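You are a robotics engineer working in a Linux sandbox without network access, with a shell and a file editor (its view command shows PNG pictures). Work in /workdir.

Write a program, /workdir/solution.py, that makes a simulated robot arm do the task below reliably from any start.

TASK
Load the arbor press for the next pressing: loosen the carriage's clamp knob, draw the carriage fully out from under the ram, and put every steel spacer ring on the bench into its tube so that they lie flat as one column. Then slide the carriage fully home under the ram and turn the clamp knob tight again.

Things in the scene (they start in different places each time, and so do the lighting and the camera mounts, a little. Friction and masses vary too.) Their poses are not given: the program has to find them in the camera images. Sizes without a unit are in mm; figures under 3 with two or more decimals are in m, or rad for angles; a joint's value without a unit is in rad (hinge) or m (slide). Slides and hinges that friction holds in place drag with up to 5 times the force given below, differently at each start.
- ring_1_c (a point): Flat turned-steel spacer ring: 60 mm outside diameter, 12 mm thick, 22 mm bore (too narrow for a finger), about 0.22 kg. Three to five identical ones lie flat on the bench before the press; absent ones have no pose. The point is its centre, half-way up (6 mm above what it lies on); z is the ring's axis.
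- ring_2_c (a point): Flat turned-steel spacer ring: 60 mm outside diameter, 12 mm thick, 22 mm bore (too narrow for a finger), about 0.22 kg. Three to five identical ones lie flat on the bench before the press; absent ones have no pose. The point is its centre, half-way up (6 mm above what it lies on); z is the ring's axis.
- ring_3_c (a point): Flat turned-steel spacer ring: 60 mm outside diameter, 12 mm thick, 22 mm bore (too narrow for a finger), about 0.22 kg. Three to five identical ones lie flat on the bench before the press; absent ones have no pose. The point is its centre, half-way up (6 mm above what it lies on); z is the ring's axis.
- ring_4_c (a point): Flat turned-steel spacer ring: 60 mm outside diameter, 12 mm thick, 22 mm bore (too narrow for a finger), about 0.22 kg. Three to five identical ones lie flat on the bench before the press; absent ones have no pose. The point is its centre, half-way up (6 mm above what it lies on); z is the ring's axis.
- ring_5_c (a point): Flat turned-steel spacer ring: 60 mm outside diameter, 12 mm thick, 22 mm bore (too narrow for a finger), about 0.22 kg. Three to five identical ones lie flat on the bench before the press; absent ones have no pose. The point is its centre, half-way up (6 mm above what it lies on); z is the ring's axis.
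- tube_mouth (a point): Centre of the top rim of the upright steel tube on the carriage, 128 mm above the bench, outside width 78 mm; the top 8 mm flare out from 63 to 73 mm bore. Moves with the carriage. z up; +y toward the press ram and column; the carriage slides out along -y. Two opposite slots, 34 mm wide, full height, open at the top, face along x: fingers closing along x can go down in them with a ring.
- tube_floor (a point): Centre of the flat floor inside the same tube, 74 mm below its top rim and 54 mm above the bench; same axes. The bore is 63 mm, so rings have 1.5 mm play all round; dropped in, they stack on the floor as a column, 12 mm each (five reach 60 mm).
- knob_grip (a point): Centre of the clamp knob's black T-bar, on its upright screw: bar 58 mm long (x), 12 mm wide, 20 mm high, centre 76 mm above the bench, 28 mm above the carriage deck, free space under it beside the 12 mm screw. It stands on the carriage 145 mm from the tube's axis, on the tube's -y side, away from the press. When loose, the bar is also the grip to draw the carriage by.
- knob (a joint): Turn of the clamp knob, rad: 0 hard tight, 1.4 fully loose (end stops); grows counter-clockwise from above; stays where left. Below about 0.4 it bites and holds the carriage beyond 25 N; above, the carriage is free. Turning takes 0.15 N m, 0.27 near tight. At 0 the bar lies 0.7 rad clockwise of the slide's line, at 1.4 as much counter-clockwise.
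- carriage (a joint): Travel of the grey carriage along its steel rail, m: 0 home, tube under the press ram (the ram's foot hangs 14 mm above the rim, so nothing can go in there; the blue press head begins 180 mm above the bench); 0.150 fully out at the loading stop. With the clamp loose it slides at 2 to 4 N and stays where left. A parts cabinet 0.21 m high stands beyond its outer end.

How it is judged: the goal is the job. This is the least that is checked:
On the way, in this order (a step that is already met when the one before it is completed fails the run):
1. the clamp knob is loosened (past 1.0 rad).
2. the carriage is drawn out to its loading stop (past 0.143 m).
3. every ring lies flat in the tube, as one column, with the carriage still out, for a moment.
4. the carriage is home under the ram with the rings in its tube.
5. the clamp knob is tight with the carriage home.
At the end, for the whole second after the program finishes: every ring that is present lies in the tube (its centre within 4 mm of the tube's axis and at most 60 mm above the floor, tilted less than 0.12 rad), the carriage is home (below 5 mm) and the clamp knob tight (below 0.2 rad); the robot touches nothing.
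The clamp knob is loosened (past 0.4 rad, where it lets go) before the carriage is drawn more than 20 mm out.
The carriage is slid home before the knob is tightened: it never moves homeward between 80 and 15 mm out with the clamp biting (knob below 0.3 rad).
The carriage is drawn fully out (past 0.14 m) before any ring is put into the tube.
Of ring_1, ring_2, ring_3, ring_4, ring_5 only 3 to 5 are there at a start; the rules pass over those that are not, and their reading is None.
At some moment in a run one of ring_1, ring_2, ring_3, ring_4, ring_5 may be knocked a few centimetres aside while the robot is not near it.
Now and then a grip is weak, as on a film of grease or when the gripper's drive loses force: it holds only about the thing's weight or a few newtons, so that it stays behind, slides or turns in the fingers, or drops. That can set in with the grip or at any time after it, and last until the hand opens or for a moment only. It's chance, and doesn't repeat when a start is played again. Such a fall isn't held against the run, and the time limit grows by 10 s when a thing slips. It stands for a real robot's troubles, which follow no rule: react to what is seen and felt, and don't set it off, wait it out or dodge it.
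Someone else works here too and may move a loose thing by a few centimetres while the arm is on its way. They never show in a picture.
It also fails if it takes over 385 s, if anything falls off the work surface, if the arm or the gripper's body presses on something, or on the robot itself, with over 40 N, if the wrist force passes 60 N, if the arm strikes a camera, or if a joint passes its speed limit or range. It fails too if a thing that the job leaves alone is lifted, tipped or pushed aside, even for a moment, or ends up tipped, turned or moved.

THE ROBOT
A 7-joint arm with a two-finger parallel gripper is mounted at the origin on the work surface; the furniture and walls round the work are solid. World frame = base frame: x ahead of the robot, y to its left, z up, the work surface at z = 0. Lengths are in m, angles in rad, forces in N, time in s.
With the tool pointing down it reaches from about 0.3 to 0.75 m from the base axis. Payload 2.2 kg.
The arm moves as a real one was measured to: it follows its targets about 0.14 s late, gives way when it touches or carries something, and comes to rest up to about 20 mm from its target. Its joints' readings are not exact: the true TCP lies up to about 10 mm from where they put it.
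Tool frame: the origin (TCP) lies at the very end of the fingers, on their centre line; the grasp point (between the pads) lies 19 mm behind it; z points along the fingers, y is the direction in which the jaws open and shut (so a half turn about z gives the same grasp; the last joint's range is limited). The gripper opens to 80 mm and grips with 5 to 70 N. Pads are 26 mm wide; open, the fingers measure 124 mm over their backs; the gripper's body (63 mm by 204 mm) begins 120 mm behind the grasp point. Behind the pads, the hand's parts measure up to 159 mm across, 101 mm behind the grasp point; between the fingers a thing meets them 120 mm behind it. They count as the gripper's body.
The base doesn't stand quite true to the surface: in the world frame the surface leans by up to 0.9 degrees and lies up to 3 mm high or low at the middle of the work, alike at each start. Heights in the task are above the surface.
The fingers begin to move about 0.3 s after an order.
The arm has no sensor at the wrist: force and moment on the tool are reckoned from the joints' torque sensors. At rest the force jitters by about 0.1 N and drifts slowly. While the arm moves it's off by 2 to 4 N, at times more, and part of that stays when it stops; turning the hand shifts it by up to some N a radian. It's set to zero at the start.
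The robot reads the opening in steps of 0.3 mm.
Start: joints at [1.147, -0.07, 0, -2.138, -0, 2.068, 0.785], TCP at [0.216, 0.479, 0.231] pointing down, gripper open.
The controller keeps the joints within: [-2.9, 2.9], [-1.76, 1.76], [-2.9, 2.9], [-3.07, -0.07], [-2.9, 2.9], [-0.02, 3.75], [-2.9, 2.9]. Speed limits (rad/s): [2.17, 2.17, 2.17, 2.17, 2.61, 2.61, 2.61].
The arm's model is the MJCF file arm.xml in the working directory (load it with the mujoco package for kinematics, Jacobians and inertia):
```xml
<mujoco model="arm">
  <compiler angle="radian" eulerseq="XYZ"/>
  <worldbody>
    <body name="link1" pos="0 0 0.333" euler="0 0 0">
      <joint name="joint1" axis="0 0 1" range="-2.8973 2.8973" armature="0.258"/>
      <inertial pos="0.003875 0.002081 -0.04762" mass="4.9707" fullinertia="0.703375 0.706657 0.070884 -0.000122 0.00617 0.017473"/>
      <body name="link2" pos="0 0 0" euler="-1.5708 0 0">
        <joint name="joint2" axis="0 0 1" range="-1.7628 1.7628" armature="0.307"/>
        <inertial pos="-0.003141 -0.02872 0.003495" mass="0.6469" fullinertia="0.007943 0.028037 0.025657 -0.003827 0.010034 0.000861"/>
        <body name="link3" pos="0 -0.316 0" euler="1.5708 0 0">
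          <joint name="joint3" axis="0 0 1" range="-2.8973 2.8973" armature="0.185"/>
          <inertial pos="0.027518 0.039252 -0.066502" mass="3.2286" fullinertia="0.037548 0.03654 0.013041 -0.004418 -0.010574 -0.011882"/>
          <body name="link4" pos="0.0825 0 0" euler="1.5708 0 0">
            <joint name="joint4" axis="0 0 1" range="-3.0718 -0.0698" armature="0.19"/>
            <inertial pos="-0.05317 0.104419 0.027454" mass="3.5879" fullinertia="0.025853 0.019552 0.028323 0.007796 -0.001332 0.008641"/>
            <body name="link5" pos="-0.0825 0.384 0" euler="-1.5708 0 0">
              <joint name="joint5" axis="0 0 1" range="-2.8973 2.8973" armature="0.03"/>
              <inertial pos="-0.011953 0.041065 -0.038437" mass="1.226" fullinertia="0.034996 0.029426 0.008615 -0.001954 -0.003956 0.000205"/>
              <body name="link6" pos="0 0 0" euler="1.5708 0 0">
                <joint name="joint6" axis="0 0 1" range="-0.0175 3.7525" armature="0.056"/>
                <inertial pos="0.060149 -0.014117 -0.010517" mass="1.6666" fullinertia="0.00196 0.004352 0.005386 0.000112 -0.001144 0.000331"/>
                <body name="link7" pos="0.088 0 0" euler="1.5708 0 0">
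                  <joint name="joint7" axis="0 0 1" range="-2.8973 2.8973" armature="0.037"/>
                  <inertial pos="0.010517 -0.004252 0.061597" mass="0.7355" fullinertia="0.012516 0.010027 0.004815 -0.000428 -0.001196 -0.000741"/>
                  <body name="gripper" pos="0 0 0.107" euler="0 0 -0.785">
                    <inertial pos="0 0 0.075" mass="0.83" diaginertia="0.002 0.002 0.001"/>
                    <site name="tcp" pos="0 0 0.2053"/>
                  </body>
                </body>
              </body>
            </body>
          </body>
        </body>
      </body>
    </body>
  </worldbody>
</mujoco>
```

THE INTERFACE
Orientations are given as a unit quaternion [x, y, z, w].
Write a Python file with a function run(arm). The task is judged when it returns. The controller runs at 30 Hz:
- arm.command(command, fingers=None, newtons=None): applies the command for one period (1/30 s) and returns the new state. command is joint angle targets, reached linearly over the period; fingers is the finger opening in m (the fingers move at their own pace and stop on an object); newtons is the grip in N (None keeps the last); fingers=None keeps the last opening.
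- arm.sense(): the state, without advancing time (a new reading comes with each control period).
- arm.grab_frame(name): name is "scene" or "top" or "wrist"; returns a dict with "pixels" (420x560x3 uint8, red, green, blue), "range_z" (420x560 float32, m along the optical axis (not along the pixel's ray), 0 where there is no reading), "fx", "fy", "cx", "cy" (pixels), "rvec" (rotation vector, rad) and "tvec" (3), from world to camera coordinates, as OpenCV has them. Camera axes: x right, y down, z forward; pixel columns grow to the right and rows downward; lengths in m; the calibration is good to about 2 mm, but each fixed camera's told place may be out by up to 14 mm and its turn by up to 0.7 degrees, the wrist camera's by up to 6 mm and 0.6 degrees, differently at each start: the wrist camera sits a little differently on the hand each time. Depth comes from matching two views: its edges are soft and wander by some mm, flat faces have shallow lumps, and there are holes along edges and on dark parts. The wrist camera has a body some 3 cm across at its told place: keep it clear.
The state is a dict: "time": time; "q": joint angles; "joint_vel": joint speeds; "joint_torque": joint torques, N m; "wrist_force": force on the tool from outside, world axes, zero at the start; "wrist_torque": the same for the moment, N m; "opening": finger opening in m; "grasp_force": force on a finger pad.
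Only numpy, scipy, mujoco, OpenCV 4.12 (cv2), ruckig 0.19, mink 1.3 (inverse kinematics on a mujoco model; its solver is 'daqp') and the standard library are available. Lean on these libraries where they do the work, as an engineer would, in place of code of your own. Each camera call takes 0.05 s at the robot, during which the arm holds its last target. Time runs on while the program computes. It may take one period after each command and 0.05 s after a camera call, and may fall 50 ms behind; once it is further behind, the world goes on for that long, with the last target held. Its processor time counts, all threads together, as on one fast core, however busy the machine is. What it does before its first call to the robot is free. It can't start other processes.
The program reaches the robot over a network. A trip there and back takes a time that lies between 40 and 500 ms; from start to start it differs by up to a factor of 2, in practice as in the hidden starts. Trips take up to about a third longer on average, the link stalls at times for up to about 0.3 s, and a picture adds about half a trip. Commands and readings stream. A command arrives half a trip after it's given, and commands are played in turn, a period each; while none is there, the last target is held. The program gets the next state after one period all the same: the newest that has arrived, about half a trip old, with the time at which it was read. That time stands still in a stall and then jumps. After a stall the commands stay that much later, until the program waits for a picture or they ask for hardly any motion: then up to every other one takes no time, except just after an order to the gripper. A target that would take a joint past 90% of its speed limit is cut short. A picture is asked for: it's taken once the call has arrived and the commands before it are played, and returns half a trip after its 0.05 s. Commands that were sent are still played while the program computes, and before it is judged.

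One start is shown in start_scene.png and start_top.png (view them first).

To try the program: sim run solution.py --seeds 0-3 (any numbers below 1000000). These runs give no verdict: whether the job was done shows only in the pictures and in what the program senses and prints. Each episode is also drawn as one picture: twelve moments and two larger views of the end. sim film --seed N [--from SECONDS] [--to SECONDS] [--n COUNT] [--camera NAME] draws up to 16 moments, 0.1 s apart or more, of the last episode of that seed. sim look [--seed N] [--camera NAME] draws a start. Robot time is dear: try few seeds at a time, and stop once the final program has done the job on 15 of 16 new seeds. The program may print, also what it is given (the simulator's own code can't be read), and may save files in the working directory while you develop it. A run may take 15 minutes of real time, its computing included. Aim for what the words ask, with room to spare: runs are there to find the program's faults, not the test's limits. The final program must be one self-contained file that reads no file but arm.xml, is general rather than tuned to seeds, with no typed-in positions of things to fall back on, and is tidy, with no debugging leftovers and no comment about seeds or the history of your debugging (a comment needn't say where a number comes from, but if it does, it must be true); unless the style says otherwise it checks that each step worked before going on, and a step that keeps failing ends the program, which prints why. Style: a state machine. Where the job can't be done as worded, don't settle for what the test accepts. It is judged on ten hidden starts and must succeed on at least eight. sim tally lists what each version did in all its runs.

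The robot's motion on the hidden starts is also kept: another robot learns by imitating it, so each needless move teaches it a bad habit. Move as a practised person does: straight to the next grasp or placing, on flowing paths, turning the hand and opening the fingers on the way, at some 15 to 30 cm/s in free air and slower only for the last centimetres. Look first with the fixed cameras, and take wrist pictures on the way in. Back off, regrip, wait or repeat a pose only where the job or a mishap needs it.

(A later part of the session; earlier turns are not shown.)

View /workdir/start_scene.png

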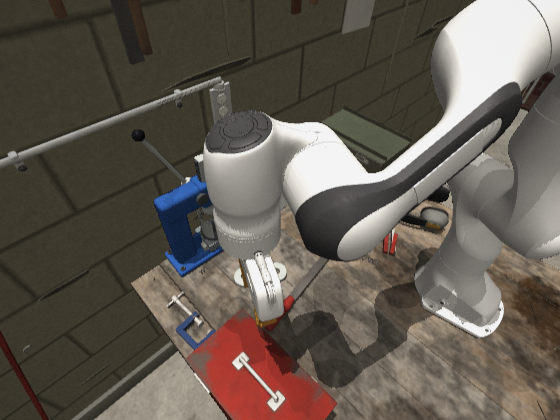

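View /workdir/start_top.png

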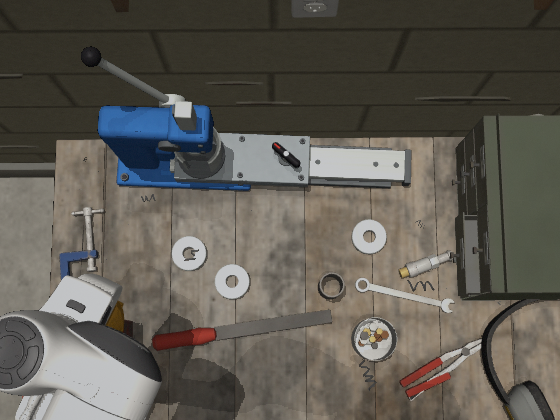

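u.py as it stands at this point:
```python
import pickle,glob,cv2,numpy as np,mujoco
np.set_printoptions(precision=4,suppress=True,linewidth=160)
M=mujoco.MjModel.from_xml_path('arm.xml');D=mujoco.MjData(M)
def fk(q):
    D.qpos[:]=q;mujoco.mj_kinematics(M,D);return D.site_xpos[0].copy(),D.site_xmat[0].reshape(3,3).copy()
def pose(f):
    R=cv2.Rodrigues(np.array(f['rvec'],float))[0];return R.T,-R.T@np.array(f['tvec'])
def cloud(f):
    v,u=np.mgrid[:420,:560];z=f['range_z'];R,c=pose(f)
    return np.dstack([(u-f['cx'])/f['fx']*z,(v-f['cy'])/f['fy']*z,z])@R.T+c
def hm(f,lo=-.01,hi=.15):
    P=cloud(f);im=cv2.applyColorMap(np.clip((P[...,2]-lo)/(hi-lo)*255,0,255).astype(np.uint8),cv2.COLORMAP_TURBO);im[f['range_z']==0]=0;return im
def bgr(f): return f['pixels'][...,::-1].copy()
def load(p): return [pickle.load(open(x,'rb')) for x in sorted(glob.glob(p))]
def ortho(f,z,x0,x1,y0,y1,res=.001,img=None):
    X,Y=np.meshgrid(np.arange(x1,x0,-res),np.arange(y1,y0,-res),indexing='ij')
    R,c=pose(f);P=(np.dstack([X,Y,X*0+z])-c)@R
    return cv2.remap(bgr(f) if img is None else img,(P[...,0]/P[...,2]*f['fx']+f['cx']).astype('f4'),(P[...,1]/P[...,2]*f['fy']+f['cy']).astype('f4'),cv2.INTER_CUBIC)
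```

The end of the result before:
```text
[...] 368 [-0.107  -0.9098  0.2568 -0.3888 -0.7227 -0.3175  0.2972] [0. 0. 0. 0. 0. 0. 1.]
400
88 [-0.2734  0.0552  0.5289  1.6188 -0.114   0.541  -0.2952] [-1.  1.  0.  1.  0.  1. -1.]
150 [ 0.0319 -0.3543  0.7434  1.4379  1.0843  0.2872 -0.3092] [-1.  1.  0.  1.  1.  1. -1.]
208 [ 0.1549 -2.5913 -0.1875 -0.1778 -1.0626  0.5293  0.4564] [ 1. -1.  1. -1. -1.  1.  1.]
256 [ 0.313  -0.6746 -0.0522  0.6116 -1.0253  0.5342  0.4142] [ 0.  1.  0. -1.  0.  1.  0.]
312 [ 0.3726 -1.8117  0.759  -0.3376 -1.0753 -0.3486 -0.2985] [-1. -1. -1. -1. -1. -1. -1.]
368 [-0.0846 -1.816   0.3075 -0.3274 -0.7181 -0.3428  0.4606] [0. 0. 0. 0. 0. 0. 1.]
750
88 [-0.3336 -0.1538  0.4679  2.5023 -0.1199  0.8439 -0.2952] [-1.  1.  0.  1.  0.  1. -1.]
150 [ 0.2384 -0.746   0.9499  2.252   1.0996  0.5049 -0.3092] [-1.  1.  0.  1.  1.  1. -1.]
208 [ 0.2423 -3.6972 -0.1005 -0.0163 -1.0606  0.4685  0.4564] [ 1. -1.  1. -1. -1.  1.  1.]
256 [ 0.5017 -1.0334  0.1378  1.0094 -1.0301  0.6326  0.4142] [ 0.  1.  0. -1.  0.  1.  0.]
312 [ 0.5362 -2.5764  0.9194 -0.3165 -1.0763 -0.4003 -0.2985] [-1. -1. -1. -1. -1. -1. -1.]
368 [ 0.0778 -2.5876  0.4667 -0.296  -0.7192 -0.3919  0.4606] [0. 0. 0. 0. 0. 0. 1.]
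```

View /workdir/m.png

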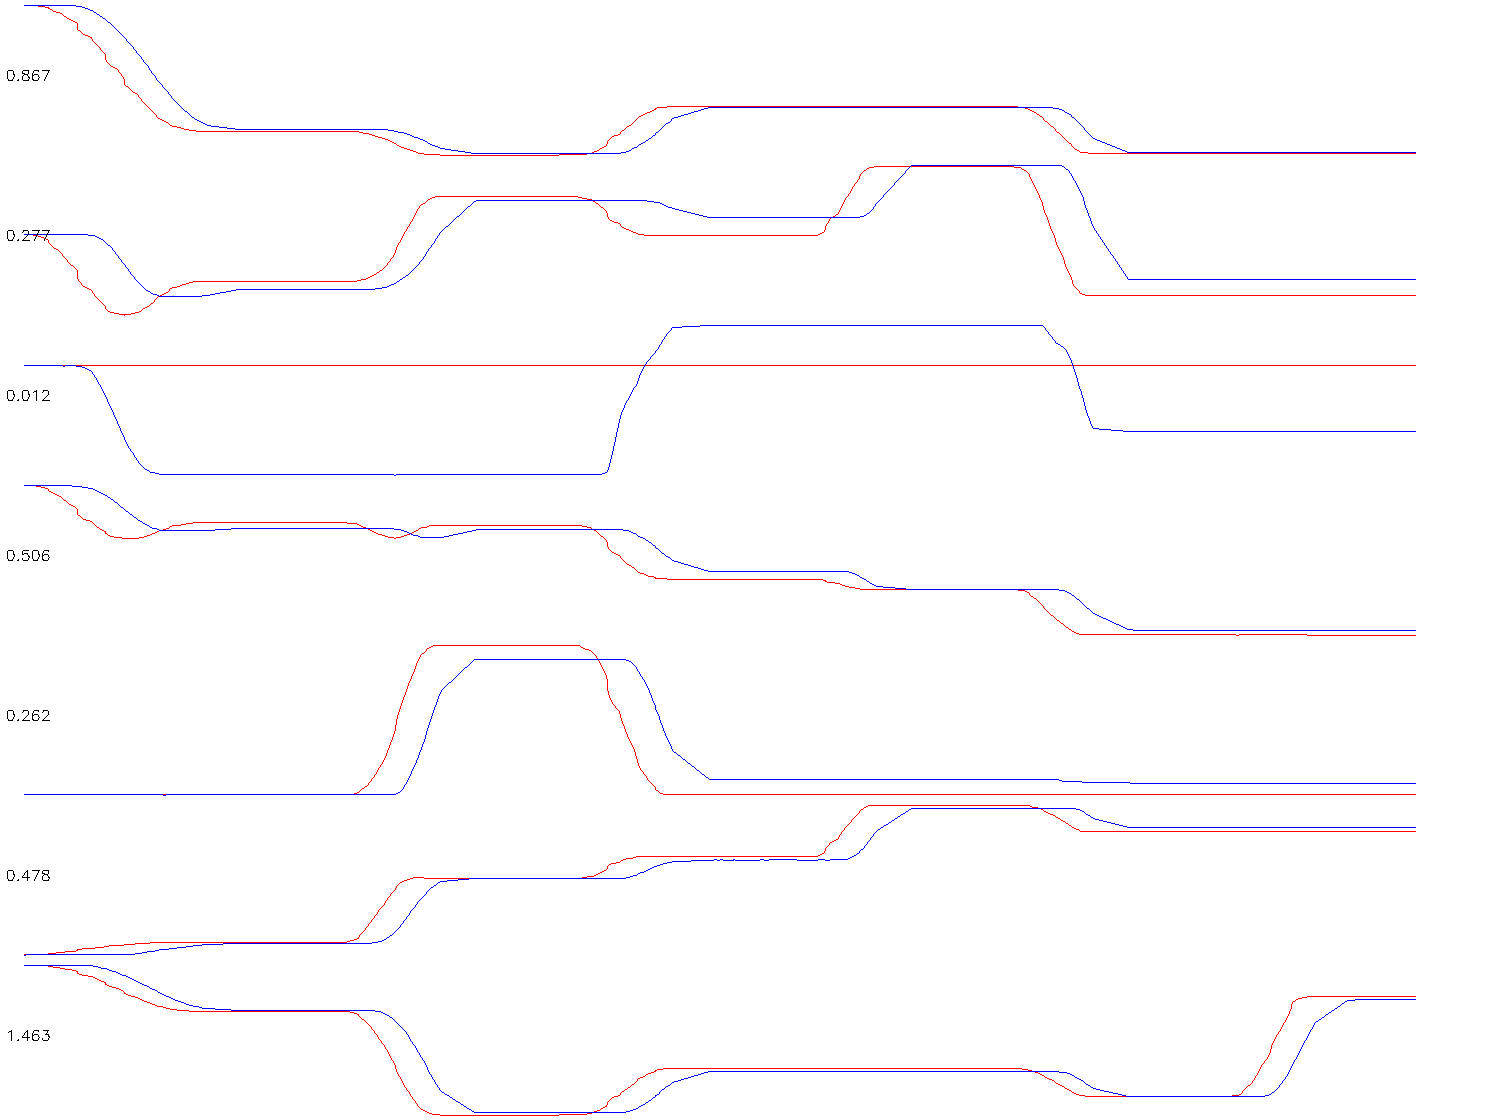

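```bash
cd /workdir; cat > fit3.py <<'E'
from u import *
import sys
from scipy.optimize import least_squares
Kq=np.diag([40,30,50,25,35,25,10.]);Kx=np.diag([400,400,400,15,15,15.]);Dq=np.diag([4,6,5,5,3,2,1.]);Dx=np.diag([37,37,37,2,2,2.])
m=mujoco.MjModel.from_xml_path('arm.xml');d=mujoco.MjData(m);m.opt.timestep=1/240;m.opt.gravity[:]=0
m.dof_solref[:]=[.01,1];m.dof_solimp[:,:2]=[.999,.9999];m.opt.noslip_iterations=3
def step(d,qc,P):
    mujoco.mj_step1(m,d);J=np.zeros((6,7));mujoco.mj_jacBody(m,d,J[:3],J[3:],m.nbody-1)
    d.qfrc_applied[:]=(Kq+J.T@Kx@J)@(qc-d.qpos)-(Dq+J.T@Dx@J)@d.qvel-P[7:14]-J[2]*P[14]
    mujoco.mj_step2(m,d)
def sim(log,P,dl):
    m.dof_frictionloss[:]=abs(P[:7]);m.dof_damping[:]=abs(P[15:22]);mujoco.mj_resetData(m,d);d.qpos[:]=log[0][1]['q']
    Q=np.array([l[0] for l in log]);T=np.array([l[1]['time'] for l in log])
    # split at pictures
    cut=[0]+[i for i in range(1,len(T)) if i in CUTS]+[len(T)];tc=np.zeros(len(T))
    for a,b in zip(cut,cut[1:]): k=np.arange(b-a)/30;tc[a:b]=k+np.percentile(T[a:b]-k,90)
    ts=np.arange(0,T[-1],1/240);qc=np.array([np.interp(ts,tc+dl,Q[:,j]) for j in range(7)]).T;out=[]
    for x in qc: step(d,x,P);out.append(d.qpos.copy())
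    out=np.array(out);return np.array([np.interp(T,ts,out[:,j]) for j in range(7)]).T
CUTS=set(np.cumsum([66,25,36,25,36,25,24,25,30,25,30]))
if __name__=='__main__':
  L=[l for l,f in load('data/p1_*')]
  def res(x):
    r=[]
    for l,dl in zip(L,x[22:]):
        S=np.array([a[1]['q'] for a in l]);V=np.array([a[1]['joint_vel'] for a in l]);w=1/(1+8*np.linalg.norm(V,axis=1))
        r.append(((sim(l,x,dl)-S)*w[:,None]).ravel())
    return np.r_[np.concatenate(r),x[7:14]*.004,x[15:22]*.004]
  x=np.r_[.3,1,.5,.9,1.07,.44,.38,0,0,0,0,0,.05,.08,2.5,np.ones(7)*.1,.2,.25]
  o=least_squares(res,x,diff_step=None,jac=lambda x:(lambda r0:np.array([(res(x+np.eye(24)[i]*.01)-r0)/.01 for i in range(24)]).T)(res(x)),max_nfev=10)
  print(o.x[:7],o.x[7:15],o.x[15:],np.sqrt(np.mean(o.fun**2)));np.save('P.npy',o.x)
  S=np.array([a[1]['q'] for a in L[0]]);print(((sim(L[0],o.x,o.x[22])-S)*1000)[::16])
E
time python fit3.py
```

```bash
cd /workdir; python -c "
from u import *
L=load('data/start_*');o=[]
for d in L:
  f=d['top'];o.append(np.vstack([bgr(f)[30:230,30:330],hm(f,0,.4)[30:230,30:330]]))
cv2.imwrite('m.png',cv2.resize(np.hstack(o[:3]),None,fx=2,fy=2,interpolation=cv2.INTER_CUBIC))
import mink,ruckig;print(dir(ruckig))
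"
```

View /workdir/m.png

```text
[-0.2782  1.3832  0.6495  0.8317  1.0556  0.507   0.4086] [ 0.1619  0.7847  0.1749 -1.1495 -0.0112 -0.3324  0.0689  4.1603] [ 2.6588  0.8684 -0.1324  0.7807  1.1779 -0.0118  0.1905  0.2347  0.3386] 0.0009169507369666328
[[ -0.0007   0.0005   0.      -0.0002   0.0001  -0.       0.    ]
 [ -2.0392   0.0296   0.0042  -0.0554  -0.0042  -0.0176   0.0269]
 [-12.5208  -2.8971  -0.0968  -4.0334  -0.0135  -0.0212  -5.5683]
 [-12.4506   0.8371  -3.7007  -0.4163  -0.0248   2.5888  -6.8115]
 [ -4.0676   1.5239  -3.5995   0.8213  -0.0278   1.7815  -2.2073]
 [ -0.8346  -0.1187  -1.1415   0.0018   0.014    0.5192  -1.2627]
 [ -0.8344  -0.1348  -1.1311  -0.02    -0.0021   0.5387  -1.2756]
 [  0.9441  -3.1243  -1.1638   0.5059  -2.1776  -3.9118  20.5358]
 [ -1.489   -0.2555  -0.6963  -0.0055  -0.8933  -1.0811   2.1875]
 [ -1.5032  -0.1744   0.8236  -0.0953   0.2853  -1.0693   0.7425]
 [ -1.4599  -0.195    0.8134  -0.0821   0.2854  -1.0797   0.7075]
 [  2.6246  -0.1927  -1.7958  -0.1732  -0.1812  -0.2195   0.3567]
 [  1.2462  -0.1519   1.1047   0.2008   0.6704  -0.0648   0.1843]
 [  0.979   -0.1673   1.043    0.1998   0.3789  -0.0477   0.2122]
 [  0.9549  -0.1791   1.0379   0.3176   0.3874  -0.3369   0.2216]
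 [  0.9684   0.8262   1.036   -0.7922   0.3582   1.5274   0.2851]
 [  0.9759   0.8586   1.0593  -0.8073   0.3882   1.3905   0.286 ]
 [  0.9067   0.8639   1.0592  -0.7901   0.3704   1.3964   0.2536]
 [ 10.4684   8.1503  -0.4759   5.6755  -0.8562   2.5633  12.874 ]
 [ -0.1656   0.0016  -0.0709  -0.1208  -0.4385   0.0312   0.5979]
 [ -0.1759   0.0065  -0.0542  -0.0994  -0.4549   0.0205   0.5911]
 [ -0.2571  -0.027   -0.0604  -0.1378  -0.4688   0.0119 -30.7597]
 [ -0.2191   0.0185  -0.0738  -0.0502  -0.4076   0.0362  -2.0392]
 [ -0.2549  -0.02    -0.0739  -0.0432  -0.4629   0.0508  -0.6901]]

real	0m29.799s
user	0m32.273s
sys	0m0.133s
```

```text
['Bound', 'BrakeProfile', 'Continuous', 'ControlInterface', 'Discrete', 'DurationDiscretization', 'Error', 'ErrorExecutionTimeCalculation', 'ErrorInvalidInput', 'ErrorPositionalLimits', 'ErrorSynchronizationCalculation', 'Finished', 'InputParameter', 'No', 'OutputParameter', 'Phase', 'Position', 'Profile', 'Result', 'Ruckig', 'RuckigError', 'Synchronization', 'Time', 'TimeIfNecessary', 'Trajectory', 'Velocity', 'Working', '__doc__', '__file__', '__loader__', '__name__', '__package__', '__spec__', '__version__']
```

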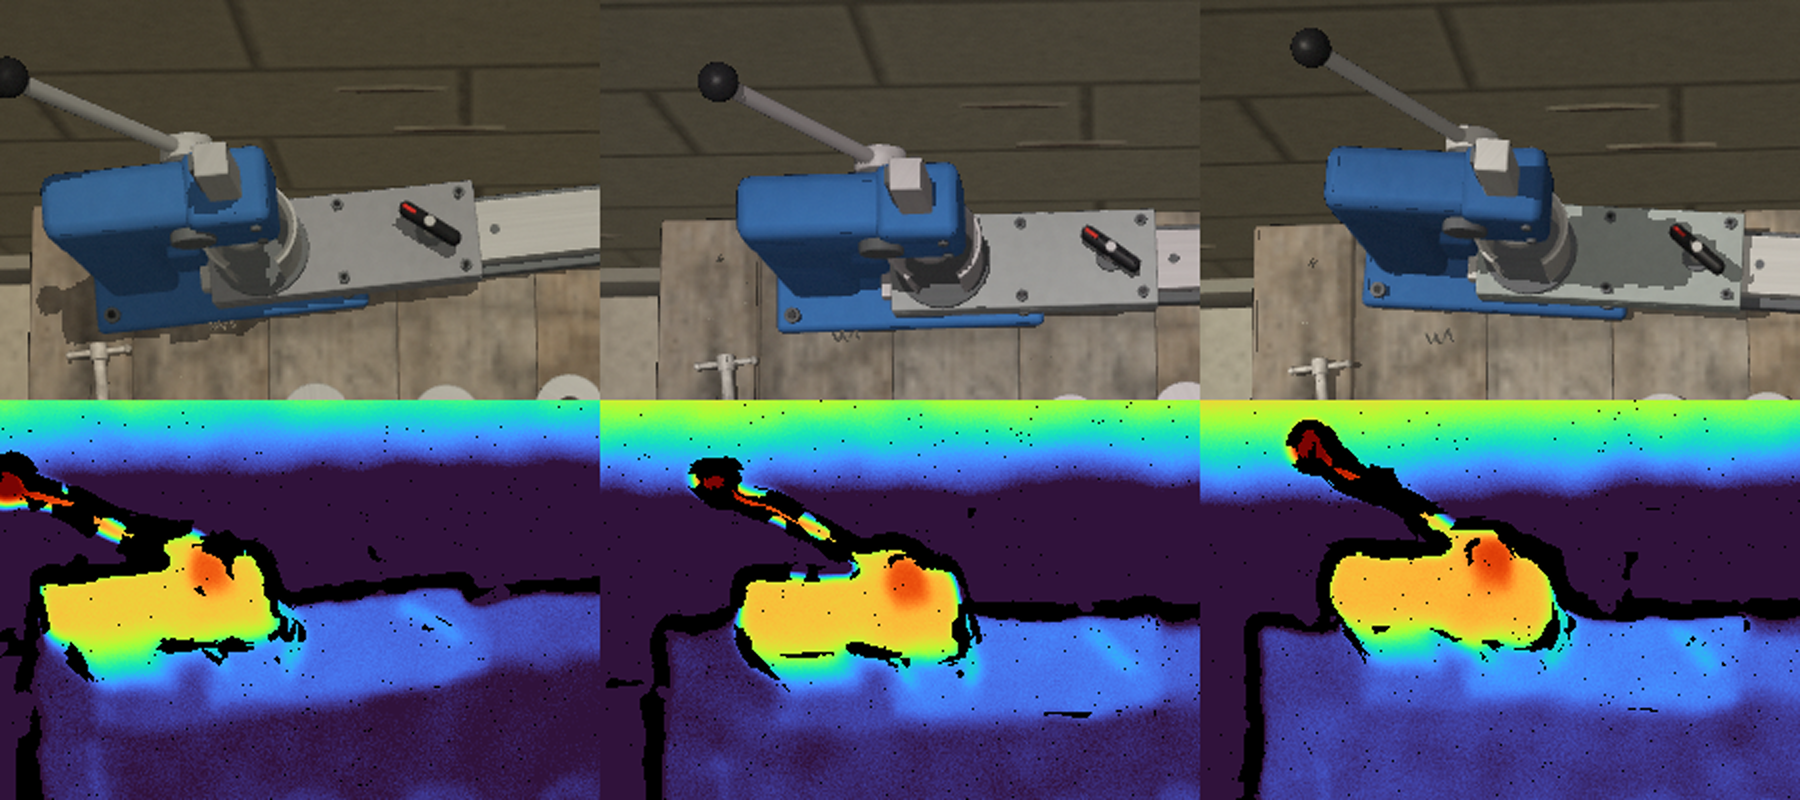

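```bash
cd /workdir; cat > a_head.py <<'E'
"""Load the arbor press: free the carriage, fill its tube with the rings, run it home, clamp it.

A pose is [x, y, z, yaw, tilt] of the TCP: yaw is the heading of the tool's x axis (the side
the wrist camera is on) and tilt leans the hand about the jaw axis, away from that heading.
"""
from collections import Counter, deque, namedtuple

import cv2
import mink
import mujoco
import numpy as np
import ruckig
from scipy.optimize import least_squares
from scipy.spatial.transform import Rotation

DT = 1 / 30
UP = np.array([0.0, 0.0, 1.0])

# Sizes of the things, m and rad.
RING_RADIUS, RING_BORE, RING_THICK, RING_WEIGHT = 0.030, 0.011, 0.012, 2.16
TUBE_RADIUS, TUBE_RIM, TUBE_FLOOR, SLOT_WIDTH = 0.039, 0.128, 0.054, 0.034
DECK, BAR_TOP, BAR_LENGTH, BAR_WIDTH = 0.048, 0.086, 0.058, 0.012
KNOB_TO_TUBE, STROKE, KNOB_IN_LINE = 0.145, 0.150, 0.7
PAD_WIDTH = 0.026


class Failure(Exception):
    """A step cannot be done; the message says why."""


def unit(angle):
    return np.array([np.cos(angle), np.sin(angle), 0.0])


def wrap(angle, period=2 * np.pi):
    return (angle + period / 2) % period - period / 2


def pose_at(point, yaw, tilt=0.0):
    return np.array([*point, yaw, tilt])


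def shifted(pose, offset):
    return pose + np.array([*offset, 0.0, 0.0])


def tool_axes(pose):
    return Rotation.from_euler("ZXY", [pose[3], np.pi, pose[4]]).as_matrix()


def flat_distance(a, b):
    return np.linalg.norm(np.asarray(a)[..., :2] - np.asarray(b)[..., :2], axis=-1)


E
cat > b_vision.py <<'E'
# ---------------------------------------------------------------------------- seeing

Ring = namedtuple("Ring", "centre normal seen")  # seen: share of its face that was in view
Knob = namedtuple("Knob", "top heading")         # middle of the bar's top face, line of the bar


class View:
    """One picture, with its pixels as world points and as heights above the bench."""

    def __init__(self, frame, mount_error=np.zeros(3), bench=None):
        to_camera = cv2.Rodrigues(np.asarray(frame["rvec"], float))[0]
        self.axes = to_camera.T
        self.origin = self.axes @ (mount_error - np.asarray(frame["tvec"], float))
        self.focal = np.array([frame["fx"], frame["fy"]])
        self.middle = np.array([frame["cx"], frame["cy"]])
        self.rgb = frame["pixels"]
        self.grey = cv2.cvtColor(self.rgb, cv2.COLOR_RGB2GRAY).astype(np.float32)
        self.hsv = cv2.cvtColor(self.rgb, cv2.COLOR_RGB2HSV)
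        self.depth = cv2.medianBlur(np.asarray(frame["range_z"], np.float32), 3)
        rows, cols = np.indices(self.depth.shape, dtype=np.float32)
        rays = cv2.merge([(cols - np.float32(self.middle[0])) / np.float32(self.focal[0]),
                          (rows - np.float32(self.middle[1])) / np.float32(self.focal[1]),
                          np.ones_like(rows)])
        self.points = cv2.transform(rays * self.depth[..., None], np.c_[self.axes, self.origin])
        self.orange = cv2.inRange(self.hsv, (12, 165, 25), (26, 255, 255)) > 0
        self.fingers = grow(self.orange & (self.depth < 0.23), 9)
        self.valid = (self.depth > 0) & ~self.fingers
        self.bench = self.fit_bench(bench)
        self.height = self.points[..., 2] - self.bench_z(self.points)

    def fit_bench(self, prior):
        """Plane z = a x + b y + c of the bench; with a prior, only its level is adjusted."""
        points = self.points[::6, ::6][self.valid[::6, ::6]].astype(float)
        design = np.c_[points[:, :2], np.ones(len(points))]
        if prior is not None:
            rise = points[:, 2] - design @ prior
            rise = rise[abs(rise) < 0.006]
            return prior + np.array([0, 0, np.median(rise) if len(rise) > 200 else 0])
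        plane = np.array([0, 0, np.median(points[abs(points[:, 2]) < 0.04, 2])])
        for band in (0.02, 0.01, 0.005, 0.004):
            near = abs(points[:, 2] - design @ plane) < band
            plane = np.linalg.lstsq(design[near], points[near, 2], rcond=None)[0]
        return plane

    def bench_z(self, points):
        a, b, c = (float(term) for term in self.bench)
        return a * points[..., 0] + b * points[..., 1] + c

    def project(self, points):
        local = (points - self.origin) @ self.axes
        return local[..., :2] / local[..., 2:] * self.focal + self.middle, local[..., 2]

    def sample(self, image, points):
        """The image's values at a 2-D array of world points; NaN outside the picture."""
        pixels = self.project(points)[0].astype(np.float32)
        return cv2.remap(np.asarray(image, np.float32), pixels, None, cv2.INTER_LINEAR,
                         borderValue=np.nan)

    def beyond(self, points):
        """How far behind each point the seen surface lies; NaN where there is no reading."""
        depth = np.where(self.valid, self.depth, np.float32(np.nan))
        return self.sample(depth, points) - self.project(points)[1]

    def at_height(self, pixel, height):
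        """Where a pixel's ray is at the given height above the bench."""
        ray = self.axes @ np.append((np.asarray(pixel) - self.middle) / self.focal, 1)
        drop = self.origin[2] - self.bench_z(self.origin) - height
        return self.origin + ray * drop / (self.bench[:2] @ ray[:2] - ray[2])


def grow(mask, size):
    return cv2.dilate(mask.astype(np.uint8), np.ones((size, size), np.uint8)) > 0


def blobs(mask, least):
    """The connected parts of a mask that have at least so many pixels, as masks."""
    count, labels, stats, _ = cv2.connectedComponentsWithStats(mask.astype(np.uint8), connectivity=4)
    return [labels == i for i in range(1, count) if stats[i, cv2.CC_STAT_AREA] >= least]


def fit_plane(points):
    """Centroid, upward normal and roughness of the plane through most of the points."""
    kept = points = points.astype(float)
    for _ in range(3):
        middle = kept.mean(0)
        normal = np.linalg.eigh(np.cov(kept.T))[1][:, 0]
        off = abs((points - middle) @ normal)
        kept = points[off <= max(2.5 * np.median(off), 0.0005)]
    return middle, normal * np.copysign(1, normal[2]), np.percentile(off, 80)


def plane_axes(normal):
    first = np.cross([0.0, 1.0, 0.0] if abs(normal[1]) < 0.9 else UP, normal)
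    first /= np.linalg.norm(first)
    return np.array([first, np.cross(normal, first)])


def wrist_mount_error(view, tcp, axes, opening):
    """The wrist camera's true place minus its told place (camera axes), from the fingertips."""
    mask = max(blobs(view.orange & view.fingers, 3000), key=np.sum, default=None)
    if mask is None:
        raise Failure("the wrist camera does not show the fingers")
    mask = np.any(blobs(view.orange & view.fingers, 3000), axis=0)
    split = int(view.project(tcp)[0][0])
    colours = view.rgb.astype(float)
    corners = []
    for side, columns in ((1, slice(0, split)), (-1, slice(split, None))):
        top = np.flatnonzero(mask[:, columns].any(1))[0]
        rows, edge = np.arange(top + 6, top + 30), []
        for row in rows:
            inner = np.flatnonzero(mask[row, columns])[-1 if side > 0 else 0] + columns.start
            run = colours[row, inner + side * np.arange(-3, 5)]
            change = run[0] - run[-1]
            covered = np.clip((run - run[-1]) @ change / (change @ change + 1), 0, 1).sum()
            edge.append(inner + side * (covered - 3.5))
        corners.append([np.polyval(np.polyfit(rows, edge, 1), top - 0.5), top - 0.5])
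    rays = np.c_[(np.array(corners) - view.middle) / view.focal, [1, 1]]
    seen = rays.mean(0) * opening / (rays[1, 0] - rays[0, 0])
    error = view.axes.T @ (tcp + axes[:, 0] * PAD_WIDTH / 2 - view.origin) - seen
    if np.linalg.norm(error) > 0.014:
        raise Failure("the fingertips are not where the wrist camera should see them")
    return error


def ring_edges(view, top, normal, reach):
    """Fit the outer edge and the bore of a ring's top face in the grey picture.

    Returns the face's centre and the share of radial lines on which an edge agrees with it.
    """
    axes = plane_axes(normal)
    angles = np.linspace(0, 2 * np.pi, 48, endpoint=False)
    spokes = np.c_[np.cos(angles), np.sin(angles)]
    steps = np.arange(-reach, reach + 1e-6, 0.00025)
    grey = np.where(view.fingers, np.float32(np.nan), np.log(view.grey + 10))
    found = []
    for radius, inward in ((RING_RADIUS, 1), (RING_BORE, -1)):
        lines = top + (spokes @ axes)[:, None] * (radius + steps)[None, :, None]
        profile = view.sample(grey, lines)
        fall = np.nan_to_num(inward * (profile[:, :-4] - profile[:, 4:]))
        for spoke, row in zip(spokes, fall):
            if row.max() > 0.04:
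                found.append([*(spoke * (radius + steps[row.argmax() + 2])), radius])
    if len(found) < 20:
        return top, 0.0
    found = np.array(found)

    def misfit(x):
        return np.linalg.norm(found[:, :2] - x[:2], axis=1) - found[:, 2] * x[2]

    fit = least_squares(misfit, [0, 0, 1.0], loss="cauchy", f_scale=0.0005,
                        x_scale=[0.001, 0.001, 0.03], max_nfev=12)
    if abs(fit.x[2] - 1) > 0.08:
        return top, 0.0
    return top + fit.x[:2] @ axes, np.sum(abs(fit.fun) < 0.0012) / (2 * len(spokes))


def radial_band(inner, outer, size):
    """Template, at 1 mm a pixel, of the points between two radii."""
    radius = np.hypot(*(np.indices((size, size)) - size // 2)) / 1000
    band = ((radius >= inner) & (radius <= outer)).astype(np.float32)
    return band / band.sum()


FACE, BORE, COLLAR = (radial_band(*radii, 77) for radii in ((0.014, 0.027), (0, 0.007), (0.034, 0.038)))


def peaks(score, least, spacing):
    """Row and column of the score's maxima, best first."""
    score = score.copy()
    while score.max() > least:
        row, col = np.unravel_index(score.argmax(), score.shape)
        yield row, col
        cv2.circle(score, (int(col), int(row)), spacing, float(least), -1)


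def rings_from_afar(view):
    """Rings lying flat on the bench in a fixed camera's picture: bright annuli a little above it."""
    low = view.valid & (abs(view.height) < 0.02)
    corner, far = np.percentile(view.points[low][::20, :2], [0.5, 99.5], axis=0)
    grid = np.moveaxis(np.mgrid[corner[0]:far[0]:0.001, corner[1]:far[1]:0.001, 0:1][..., 0], 0, -1)
    grid[..., 2] = view.bench_z(grid) + RING_THICK
    shade = np.log(view.grey + 10) - view.hsv[..., 1] / np.float32(128)
    shade = np.nan_to_num(view.sample(shade, grid), nan=float(np.median(shade)))
    face = cv2.filter2D(shade, -1, FACE)
    score = np.minimum(face - cv2.filter2D(shade, -1, BORE), face - cv2.filter2D(shade, -1, COLLAR))
    rings = []
    for row, col in peaks(score, 0.15, 30):
        around = grid[max(row - 20, 0):row + 21:4, max(col - 20, 0):col + 21:4]
        if not 0.001 < np.median(view.sample(view.height, around)) < 0.02:
            continue
        top, agreement = ring_edges(view, grid[row, col], UP, 0.004)
        if agreement > 0.6:
            rings.append(Ring(top - UP * RING_THICK / 2, UP, 0.0))
    return rings


def rings_close_up(view):
    """Rings at any height and lean in a wrist picture: flat annular faces in its depth."""
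    depth = cv2.GaussianBlur(view.depth, (5, 5), 0)
    bend = cv2.blur(abs(cv2.Laplacian(depth, -1, ksize=5)), (3, 3)) / 16
    smooth = (bend < 0.0007 * depth) & view.valid & (view.height > 0.006) & (view.height < 0.2)
    rings = []
    for patch in blobs(smooth[::2, ::2], 60):
        points = view.points[::2, ::2][patch]
        middle, normal, roughness = fit_plane(points[::1 + len(points) // 400])
        axes = plane_axes(normal)
        spread = (points - middle) @ axes.T
        low, high = spread.min(0) - 0.03, spread.max(0) + 0.03
        if roughness > 0.0015 or not 0.085 < max(high - low) < 0.26:
            continue
        grid = middle + np.moveaxis(np.mgrid[low[0]:high[0]:0.001, low[1]:high[1]:0.001], 0, -1) @ axes
        beyond = view.beyond(grid)
        level, sunk = (abs(beyond) < 0.003).astype(np.float32), (beyond > 0.005).astype(np.float32)

        def share(image, band):
            return cv2.filter2D(image, -1, band, borderType=cv2.BORDER_CONSTANT)

        seen = share(level, FACE)
        score = seen - 3 * share(sunk, FACE) - share(level, BORE) - share(level, COLLAR)
        for row, col in peaks(score, 0.35, 40):
            top, agreement = ring_edges(view, grid[row, col], normal, 0.004)
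            if agreement > 0.25:
                top, _ = ring_edges(view, top, normal, 0.0015)
                rings.append(Ring(top - normal * RING_THICK / 2, normal, seen[row, col]))
    distinct = []
    for ring in sorted(rings, key=lambda ring: -ring.seen):
        if all(np.linalg.norm(ring.centre - other.centre) > 0.01 for other in distinct):
            distinct.append(ring)
    return distinct


def press_from_afar(view):
    """The knob (a black bar over the deck near the blue press) and the heading from it to the press."""
    blue = (cv2.inRange(view.hsv, (95, 120, 30), (120, 255, 255)) > 0) & view.valid & (view.height > 0.18)
    if blue.sum() < 200:
        raise Failure("the press is not in the top picture")
    head = view.points[blue & (view.height > np.percentile(view.height[blue], 60) - 0.01)]
    head = np.percentile(head, [3, 97], axis=0).mean(0)
    distance = flat_distance(view.points, head)
    deck = view.valid & (abs(view.height - DECK - 0.01) < 0.025) & (distance > 0.13) & (distance < 0.42)
    deck = cv2.blur(deck.astype(np.float32), (21, 21)) > 0.7
    closed = cv2.morphologyEx(view.grey, cv2.MORPH_CLOSE, np.ones((15, 15), np.uint8))
    marked = (view.grey < 0.45 * closed) & (view.grey < 55) | (view.hsv[..., 1] > 140)
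    marked = cv2.morphologyEx(marked.astype(np.uint8), cv2.MORPH_CLOSE, np.ones((7, 7), np.uint8))
    best = None
    for blob in blobs(deck & (marked > 0), 60):
        outline = cv2.findContours(blob.astype(np.uint8), cv2.RETR_EXTERNAL, cv2.CHAIN_APPROX_NONE)[0][0]
        points = np.array([view.at_height(pixel, BAR_TOP) for pixel in outline[:, 0]])
        line = np.linalg.eigh(np.cov(points[:, :2].T))[1]
        width, length = np.ptp(points[:, :2] @ line, axis=0)
        misfit = abs(length - BAR_LENGTH) + abs(width - BAR_WIDTH)
        if misfit < 0.035 and (best is None or misfit < best[0]):
            best = misfit, Knob(points.mean(0), np.arctan2(line[1, 1], line[0, 1]))
    if best is None:
        raise Failure("the clamp knob is not in the top picture")
    toward = head - best[1].top
    return best[1], np.arctan2(toward[1], toward[0])


def knob_close_up(view, near):
    """The bar in a wrist picture, or None: its line from depth, its middle from the bright screw end."""
    raised = view.valid & (abs(view.height - BAR_TOP) < 0.009) & (flat_distance(view.points, near) < 0.2)
    for blob in sorted(blobs(raised, 250), key=lambda blob: flat_distance(view.points[blob].mean(0), near)):
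        points = view.points[blob].astype(float)
        line = np.linalg.eigh(np.cov(points[:, :2].T))[1]
        width, length = np.ptp(np.percentile(points[:, :2] @ line, [1, 99], axis=0), axis=0)
        if not (0.04 < length < 0.07 and width < 0.022) or np.median(view.grey[blob]) > 90:
            continue
        height = np.percentile(view.height[blob], 70)
        central = grow(blob, 3) & (flat_distance(view.points, points.mean(0)) < 0.016)
        dark, bright = np.percentile(view.grey[central & blob], [25, 90])
        ends = blobs(central & (view.grey > (dark + bright) / 2) & (view.hsv[..., 1] < 90), 20)
        if not ends:
            continue
        screw = max(ends, key=lambda end: np.sum(end & blob))
        top = view.at_height(np.argwhere(screw).mean(0)[::-1], height)
        return Knob(top, np.arctan2(line[1, 1], line[0, 1]))
    return None


def slide_heading(view, knob, guess):
    """The heading along which the long edges of the deck and the rail line up best."""
    near = view.valid & (flat_distance(view.points, knob.top) < 0.2)
    edges = []
    for level in (DECK - 0.005, DECK / 2):
        above = near & (view.height > level)
        lower = ~view.fingers & ((view.depth == 0) | (view.height <= level))
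        edges.append(view.points[above & grow(lower, 3) & (view.height < DECK + 0.005)])
    edges = np.concatenate(edges) - knob.top
    headings = guess + np.arange(-0.25, 0.25, 0.002)
    sharpness = []
    for heading in headings:
        counts = np.histogram(edges @ unit(heading + np.pi / 2), 320, (-0.08, 0.08))[0]
        sharpness.append(np.sum(np.convolve(counts, np.hanning(9)) ** 2))
    return headings[np.argmax(np.convolve(sharpness, np.hanning(9), "same"))]


E
cat > t1.py <<'E'
from u import *
import time
exec(open('a_head.py').read()+open('b_vision.py').read())
cv2.setNumThreads(1)
for d in load('data/start_*'):
    t=time.time();v=View(d['top']);t1=time.time();r=rings_from_afar(v);t2=time.time();k=press_from_afar(v);print(t1-t,t2-t1,time.time()-t2,k,v.bench);print(np.array([x.centre for x in r]))
    v=View(d['wrist']);p,R=fk(d['s']['q']);e=wrist_mount_error(v,p,R,d['s']['opening']);print('mount',R.T@v.axes@e*1000,v.bench)
for log,fr in load('data/p1_*'):
    v=View(fr[0][0]);print(press_from_afar(v));e=None
    for f,s,n in fr[1:-1]:
        v=View(f);p,R=fk(s['q'])
        if n=='late' and s['opening']>.03:
            e1=wrist_mount_error(v,p,R,s['opening']);print('mount',R.T@v.axes@e1*1000)
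            if e is None:e=e1
    for f,s,n in fr[1:-1]:
        v=View(f,e);t=time.time();r=rings_close_up(v);t1=time.time();k=knob_close_up(v,np.array([.55,.25,0]));t2=time.time()
        print(n,v.bench,k,k and slide_heading(v,k,1.57),'t',round(t1-t,3),round(t2-t1,3),round(time.time()-t2,3))
        for x in sorted(r,key=lambda x:x.centre[1]):print('    ',x.centre*1000,x.normal,round(x.seen,2),(x.centre[2]-v.bench_z(x.centre))*1000)
E
python t1.py
```

```text
0.021356821060180664 0.1561126708984375 0.00957036018371582 (Knob(top=array([0.5426, 0.2835, 0.0884]), heading=np.float64(0.9602473130825698)), np.float64(1.6438179640365345)) [-0.0068  0.0179  0.0011]
[[0.3982 0.1686 0.0073]
 [0.4077 0.0791 0.0056]
 [0.3912 0.2743 0.0092]
 [0.3263 0.3213 0.0105]
 [0.3946 0.3856 0.0112]]
mount [ 2.2237  4.6803 -0.5093] [-0.0093  0.0203  0.0024]
0.003039121627807617 0.12921690940856934 0.009467363357543945 (Knob(top=array([0.5436, 0.2054, 0.0964]), heading=np.float64(0.9361610947900761)), np.float64(1.5841097620080091)) [-0.0093  0.0002  0.0155]
[[0.413  0.1409 0.0176]
 [0.4158 0.0497 0.0176]
 [0.3892 0.3657 0.0179]
 [0.3377 0.2944 0.0184]
 [0.4031 0.2422 0.0177]]
mount [-0.5407  0.4042  2.0159] [-0.0114  0.0207  0.0056]
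0.003200531005859375 0.14298272132873535 0.009372472763061523 (Knob(top=array([0.5523, 0.2229, 0.1042]), heading=np.float64(0.8376892893117728)), np.float64(1.5090965533758056)) [-0.0046  0.0148  0.0174]
[[0.4114 0.1667 0.0241]
 [0.4304 0.0724 0.0226]
 [0.4136 0.2581 0.0254]
 [0.4071 0.374  0.0272]
 [0.355  0.3098 0.0264]]
mount [ 3.3388 -0.7194 -0.906 ] [-0.0016  0.0198  0.0005]
0.0030698776245117188 0.12711739540100098 0.009999275207519531 (Knob(top=array([0.5526, 0.2168, 0.1008]), heading=np.float64(0.8369058625205495)), np.float64(1.466967240748722)) [-0.01    0.0109  0.0179]
[[0.4134 0.1692 0.0217]
 [0.427  0.0739 0.0205]
 [0.3974 0.3658 0.024 ]
 [0.4176 0.2452 0.0225]
 [0.3502 0.3055 0.0238]]
mount [ 2.7091 -1.1079  0.8736] [-0.0147  0.0233  0.0031]
(Knob(top=array([0.5426, 0.2835, 0.0884]), heading=np.float64(0.9602473130825698)), np.float64(1.6438179640365345))
mount [1.7556 4.6328 0.8776]
mount [ 2.3698  4.6257 -0.8984]
mount [1.8215 4.7318 0.6731]
mount [1.745  4.6527 0.905 ]
mount [1.8198 4.6987 0.6681]
early [-0.0032  0.0166  0.0025] Knob(top=array([0.5583, 0.2741, 0.0913]), heading=np.float64(1.008453996843314)) 1.6800000000000004 t 0.023 0.015 0.02
late [-0.0029  0.0166  0.0025] Knob(top=array([0.5583, 0.274 , 0.0911]), heading=np.float64(1.0069984683181472)) 1.6780000000000004 t 0.023 0.015 0.02
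early [-0.0004  0.0141  0.0021] Knob(top=array([0.5586, 0.2731, 0.0917]), heading=np.float64(1.0066946298095114)) 1.6760000000000004 t 0.018 0.015 0.02
late [-0.0005  0.014   0.0022] Knob(top=array([0.5587, 0.273 , 0.0917]), heading=np.float64(1.024012332306946)) 1.6700000000000004 t 0.016 0.015 0.02
early [-0.003   0.0155  0.0026] Knob(top=array([0.5589, 0.2733, 0.0907]), heading=np.float64(1.0232063214814515)) 1.6760000000000004 t 0.007 0.016 0.021
late [-0.0032  0.0156  0.0026] Knob(top=array([0.5589, 0.2735, 0.0907]), heading=np.float64(1.0215232148883522)) 1.6760000000000004 t 0.001 0.016 0.02
early [-0.0032  0.0155  0.0027] None None t 0.001 0.007 0.0
late [-0.0031  0.0157  0.0026] None None t 0.001 0.007 0.0
early [-0.0019  0.0121  0.0028] None None t 0.001 0.007 0.0
late [-0.0019  0.0124  0.0027] None None t 0.008 0.007 0.0
early [-0.0024  0.0152  0.0026] None None t 0.001 0.006 0.0
late [-0.0025  0.0152  0.0027] None None t 0.001 0.006 0.0
(Knob(top=array([0.5523, 0.2229, 0.1042]), heading=np.float64(0.8376892893117728)), np.float64(1.5090965533758056))
mount [ 3.4535 -0.6378 -1.2535]
mount [ 4.2227 -0.71   -3.4144]
mount [ 3.5113 -0.5686 -1.3766]
mount [ 3.2998 -0.6167 -0.7517]
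mount [ 2.606  -0.3068  1.2194]
early [0.0042 0.0139 0.0014] Knob(top=array([0.5477, 0.2267, 0.0925]), heading=np.float64(0.7996124517599338)) 1.4980000000000002 t 0.012 0.015 0.019
late [0.0039 0.0138 0.0015] Knob(top=array([0.5476, 0.2269, 0.0927]), heading=np.float64(0.8026991260005097)) 1.4980000000000002 t 0.018 0.016 0.02
early [0.0057 0.0165 0.    ] Knob(top=array([0.5477, 0.2267, 0.0927]), heading=np.float64(0.8161529178309838)) 1.4980000000000002 t 0.007 0.015 0.02
late [0.0052 0.0165 0.0002] Knob(top=array([0.5478, 0.2265, 0.0926]), heading=np.float64(0.8324989351974948)) 1.4960000000000002 t 0.022 0.015 0.02
early [0.0042 0.0182 0.0002] Knob(top=array([0.5469, 0.2264, 0.092 ]), heading=np.float64(0.8106951864686953)) 1.4940000000000002 t 0.002 0.015 0.019
late [0.004  0.0182 0.0002] Knob(top=array([0.5469, 0.2266, 0.0919]), heading=np.float64(0.8093721731964019)) 1.4940000000000002 t 0.001 0.015 0.019
early [0.0041 0.0184 0.0001] None None t 0.001 0.007 0.0
late [0.004  0.0184 0.0001] None None t 0.001 0.007 0.0
early [0.0052 0.0147 0.0007] Knob(top=array([0.5475, 0.2259, 0.0928]), heading=np.float64(0.8578556490285206)) 1.4980000000000002 t 0.001 0.014 0.019
late [0.0053 0.015  0.0006] Knob(top=array([0.5477, 0.2259, 0.0926]), heading=np.float64(0.8646891975694351)) 1.4980000000000002 t 0.001 0.014 0.019
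early [0.0039 0.0112 0.0017] None None t 0.002 0.006 0.0
late [0.0039 0.011  0.0017] None None t 0.001 0.006 0.0
```

```bash
cd /workdir; cat > t2.py <<'E'
from u import *
exec(open('a_head.py').read()+open('b_vision.py').read())
L=load('data/p1_*');o=[];o2=[]
for log,fr in L:
    for i in (2,4,6):
        v=View(fr[i][0]);k=knob_close_up(v,np.array([.55,.25,0]));u=v.project(k.top)[0].astype(int)
        g=lambda im:cv2.resize(cv2.getRectSubPix(im,(100,100),tuple(map(float,u))),(300,300),interpolation=cv2.INTER_CUBIC)
        o.append(np.vstack([g(bgr(fr[i][0])),g(hm(fr[i][0],.04,.1))]))
log,fr=L[0]
for i in (2,6,8):
    v=View(fr[i][0]);depth=cv2.GaussianBlur(v.depth,(5,5),0)
    bend = cv2.blur(abs(cv2.Laplacian(depth, -1, ksize=5)), (3, 3)) / 16
    print(np.percentile((bend/depth)[v.valid],[10,50,75,90]))
    o2.append(cv2.resize(cv2.applyColorMap(np.clip(np.nan_to_num(bend/depth)/.004*255,0,255).astype('u1'),cv2.COLORMAP_TURBO),(600,450)))
    print((v.height[75,230:340]*1000).round(1))
cv2.imwrite('m.png',np.vstack([np.hstack(o),np.hstack(o2)]))
E
python t2.py
```

View /workdir/m.png

```text
[0.0005 0.0011 0.003  0.0088]
[ 0.1  0.2  0.4  0.8  0.8  0.1 -0.3 -0.1  0.3  0.3  0.6  0.1  0.4  0.2  0.2 -0.8 -1.1 -0.8 -0.2  0.3  0.7  1.1  2.5  7.9 13.9 24.2 30.6 38.  42.7 43.6 45.8
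 47.7 47.9 48.1 47.8 48.1 48.1 48.3 48.3 47.8 48.1 48.  48.5 48.5 48.5 48.7 48.1 48.  48.  48.3 48.7 48.3 48.1 48.1 48.1 48.  48.  47.8 47.8 47.9 48.7 48.7
 48.7 48.5 48.4 48.4 48.2 48.2 48.3 49.  49.  49.1 49.1 50.5 51.  51.6 52.3 52.4 52.4 52.4 53.8 57.  63.6 70.  75.7 80.4 81.9 83.8 84.8 85.5 85.9 86.  86.3
 85.9 85.8 85.6 84.7 79.7 70.2 60.3 51.6 49.2 48.5 48.  48.2 48.3 48.3 47.8 48.3 48.3]
[0.0005 0.0011 0.0024 0.0084]
[-0.4 -0.7 -0.4 -0.2 -0.2 -0.2  0.1  0.2  0.1  0.4  0.3  0.4  0.1 -0.5 -0.5 -0.5  0.1  0.7  1.2  6.5  9.7 11.1 11.7 13.1 13.7 14.3 15.  16.1 16.  15.2 13.3
 12.2 11.8 11.9 11.9 11.9 12.2 12.2 12.3 12.5 12.3 12.4 12.5 13.2 13.7 13.9 13.7 10.9  5.9  2.8  0.7  0.5 -0.5 -0.4 -0.4  0.1  0.1  0.1 -0.4 -0.  -0.5 -0.3
 -1.  -0.4 -0.2  0.1  0.4  0.7  2.1  4.8  7.4 10.8 12.  12.4 12.4 12.2 12.  12.1 12.1 12.5 12.3 12.3 11.9 12.4 12.7 12.7 12.2 12.2 12.  12.4 12.7 12.6 11.4
 10.   5.6  2.5  1.1  0.7  0.2 -0.3 -0.5 -0.1  0.3  0.3 -0.2 -0.3 -0.3 -0.2 -1.2 -0.8]
[0.0006 0.0013 0.0023 0.0087]
[ 0.1 -0.2 -0.3 -0.2 -0.1 -0.1 -0.1 -0.2 -0.1 -0.1 -0.  -0.  -0.1 -0.1 -0.4 -0.4 -0.1  0.6  1.   2.2  6.1  9.1 12.3 12.3 12.3 12.2 12.7 12.7 12.2 11.9 11.9
 11.9 12.1 11.7 11.9 11.7 11.7 11.7 12.2 12.1 12.1 11.9 12.2 12.4 12.4 12.1 12.1 12.3 12.3 12.2 11.9 12.  12.6 12.6 12.3 12.  11.9 11.8 11.8 12.2 12.2 12.3
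 12.2 12.5 11.9 11.7 11.7 11.8 12.3 12.4 12.8 12.4 12.4 12.8 12.9 12.9 12.8 12.3 12.3 12.2 12.2 12.  11.9 11.7 11.7 11.7 12.2 12.2 12.6 12.3 12.6 11.6 11.6
 11.8 12.6 12.4 11.4 11.4 11.7 12.1 12.1 11.5  9.9  7.4  4.1  2.2 -0.5 -0.7 -0.7 -0.1]
/workdir/t2.py:13: RuntimeWarning: divide by zero encountered in divide
  print(np.percentile((bend/depth)[v.valid],[10,50,75,90]))
/workdir/t2.py:14: RuntimeWarning: divide by zero encountered in divide
  o2.append(cv2.resize(cv2.applyColorMap(np.clip(np.nan_to_num(bend/depth)/.004*255,0,255).astype('u1'),cv2.COLORMAP_TURBO),(600,450)))
/workdir/t2.py:14: RuntimeWarning: overflow encountered in divide
  o2.append(cv2.resize(cv2.applyColorMap(np.clip(np.nan_to_num(bend/depth)/.004*255,0,255).astype('u1'),cv2.COLORMAP_TURBO),(600,450)))
```

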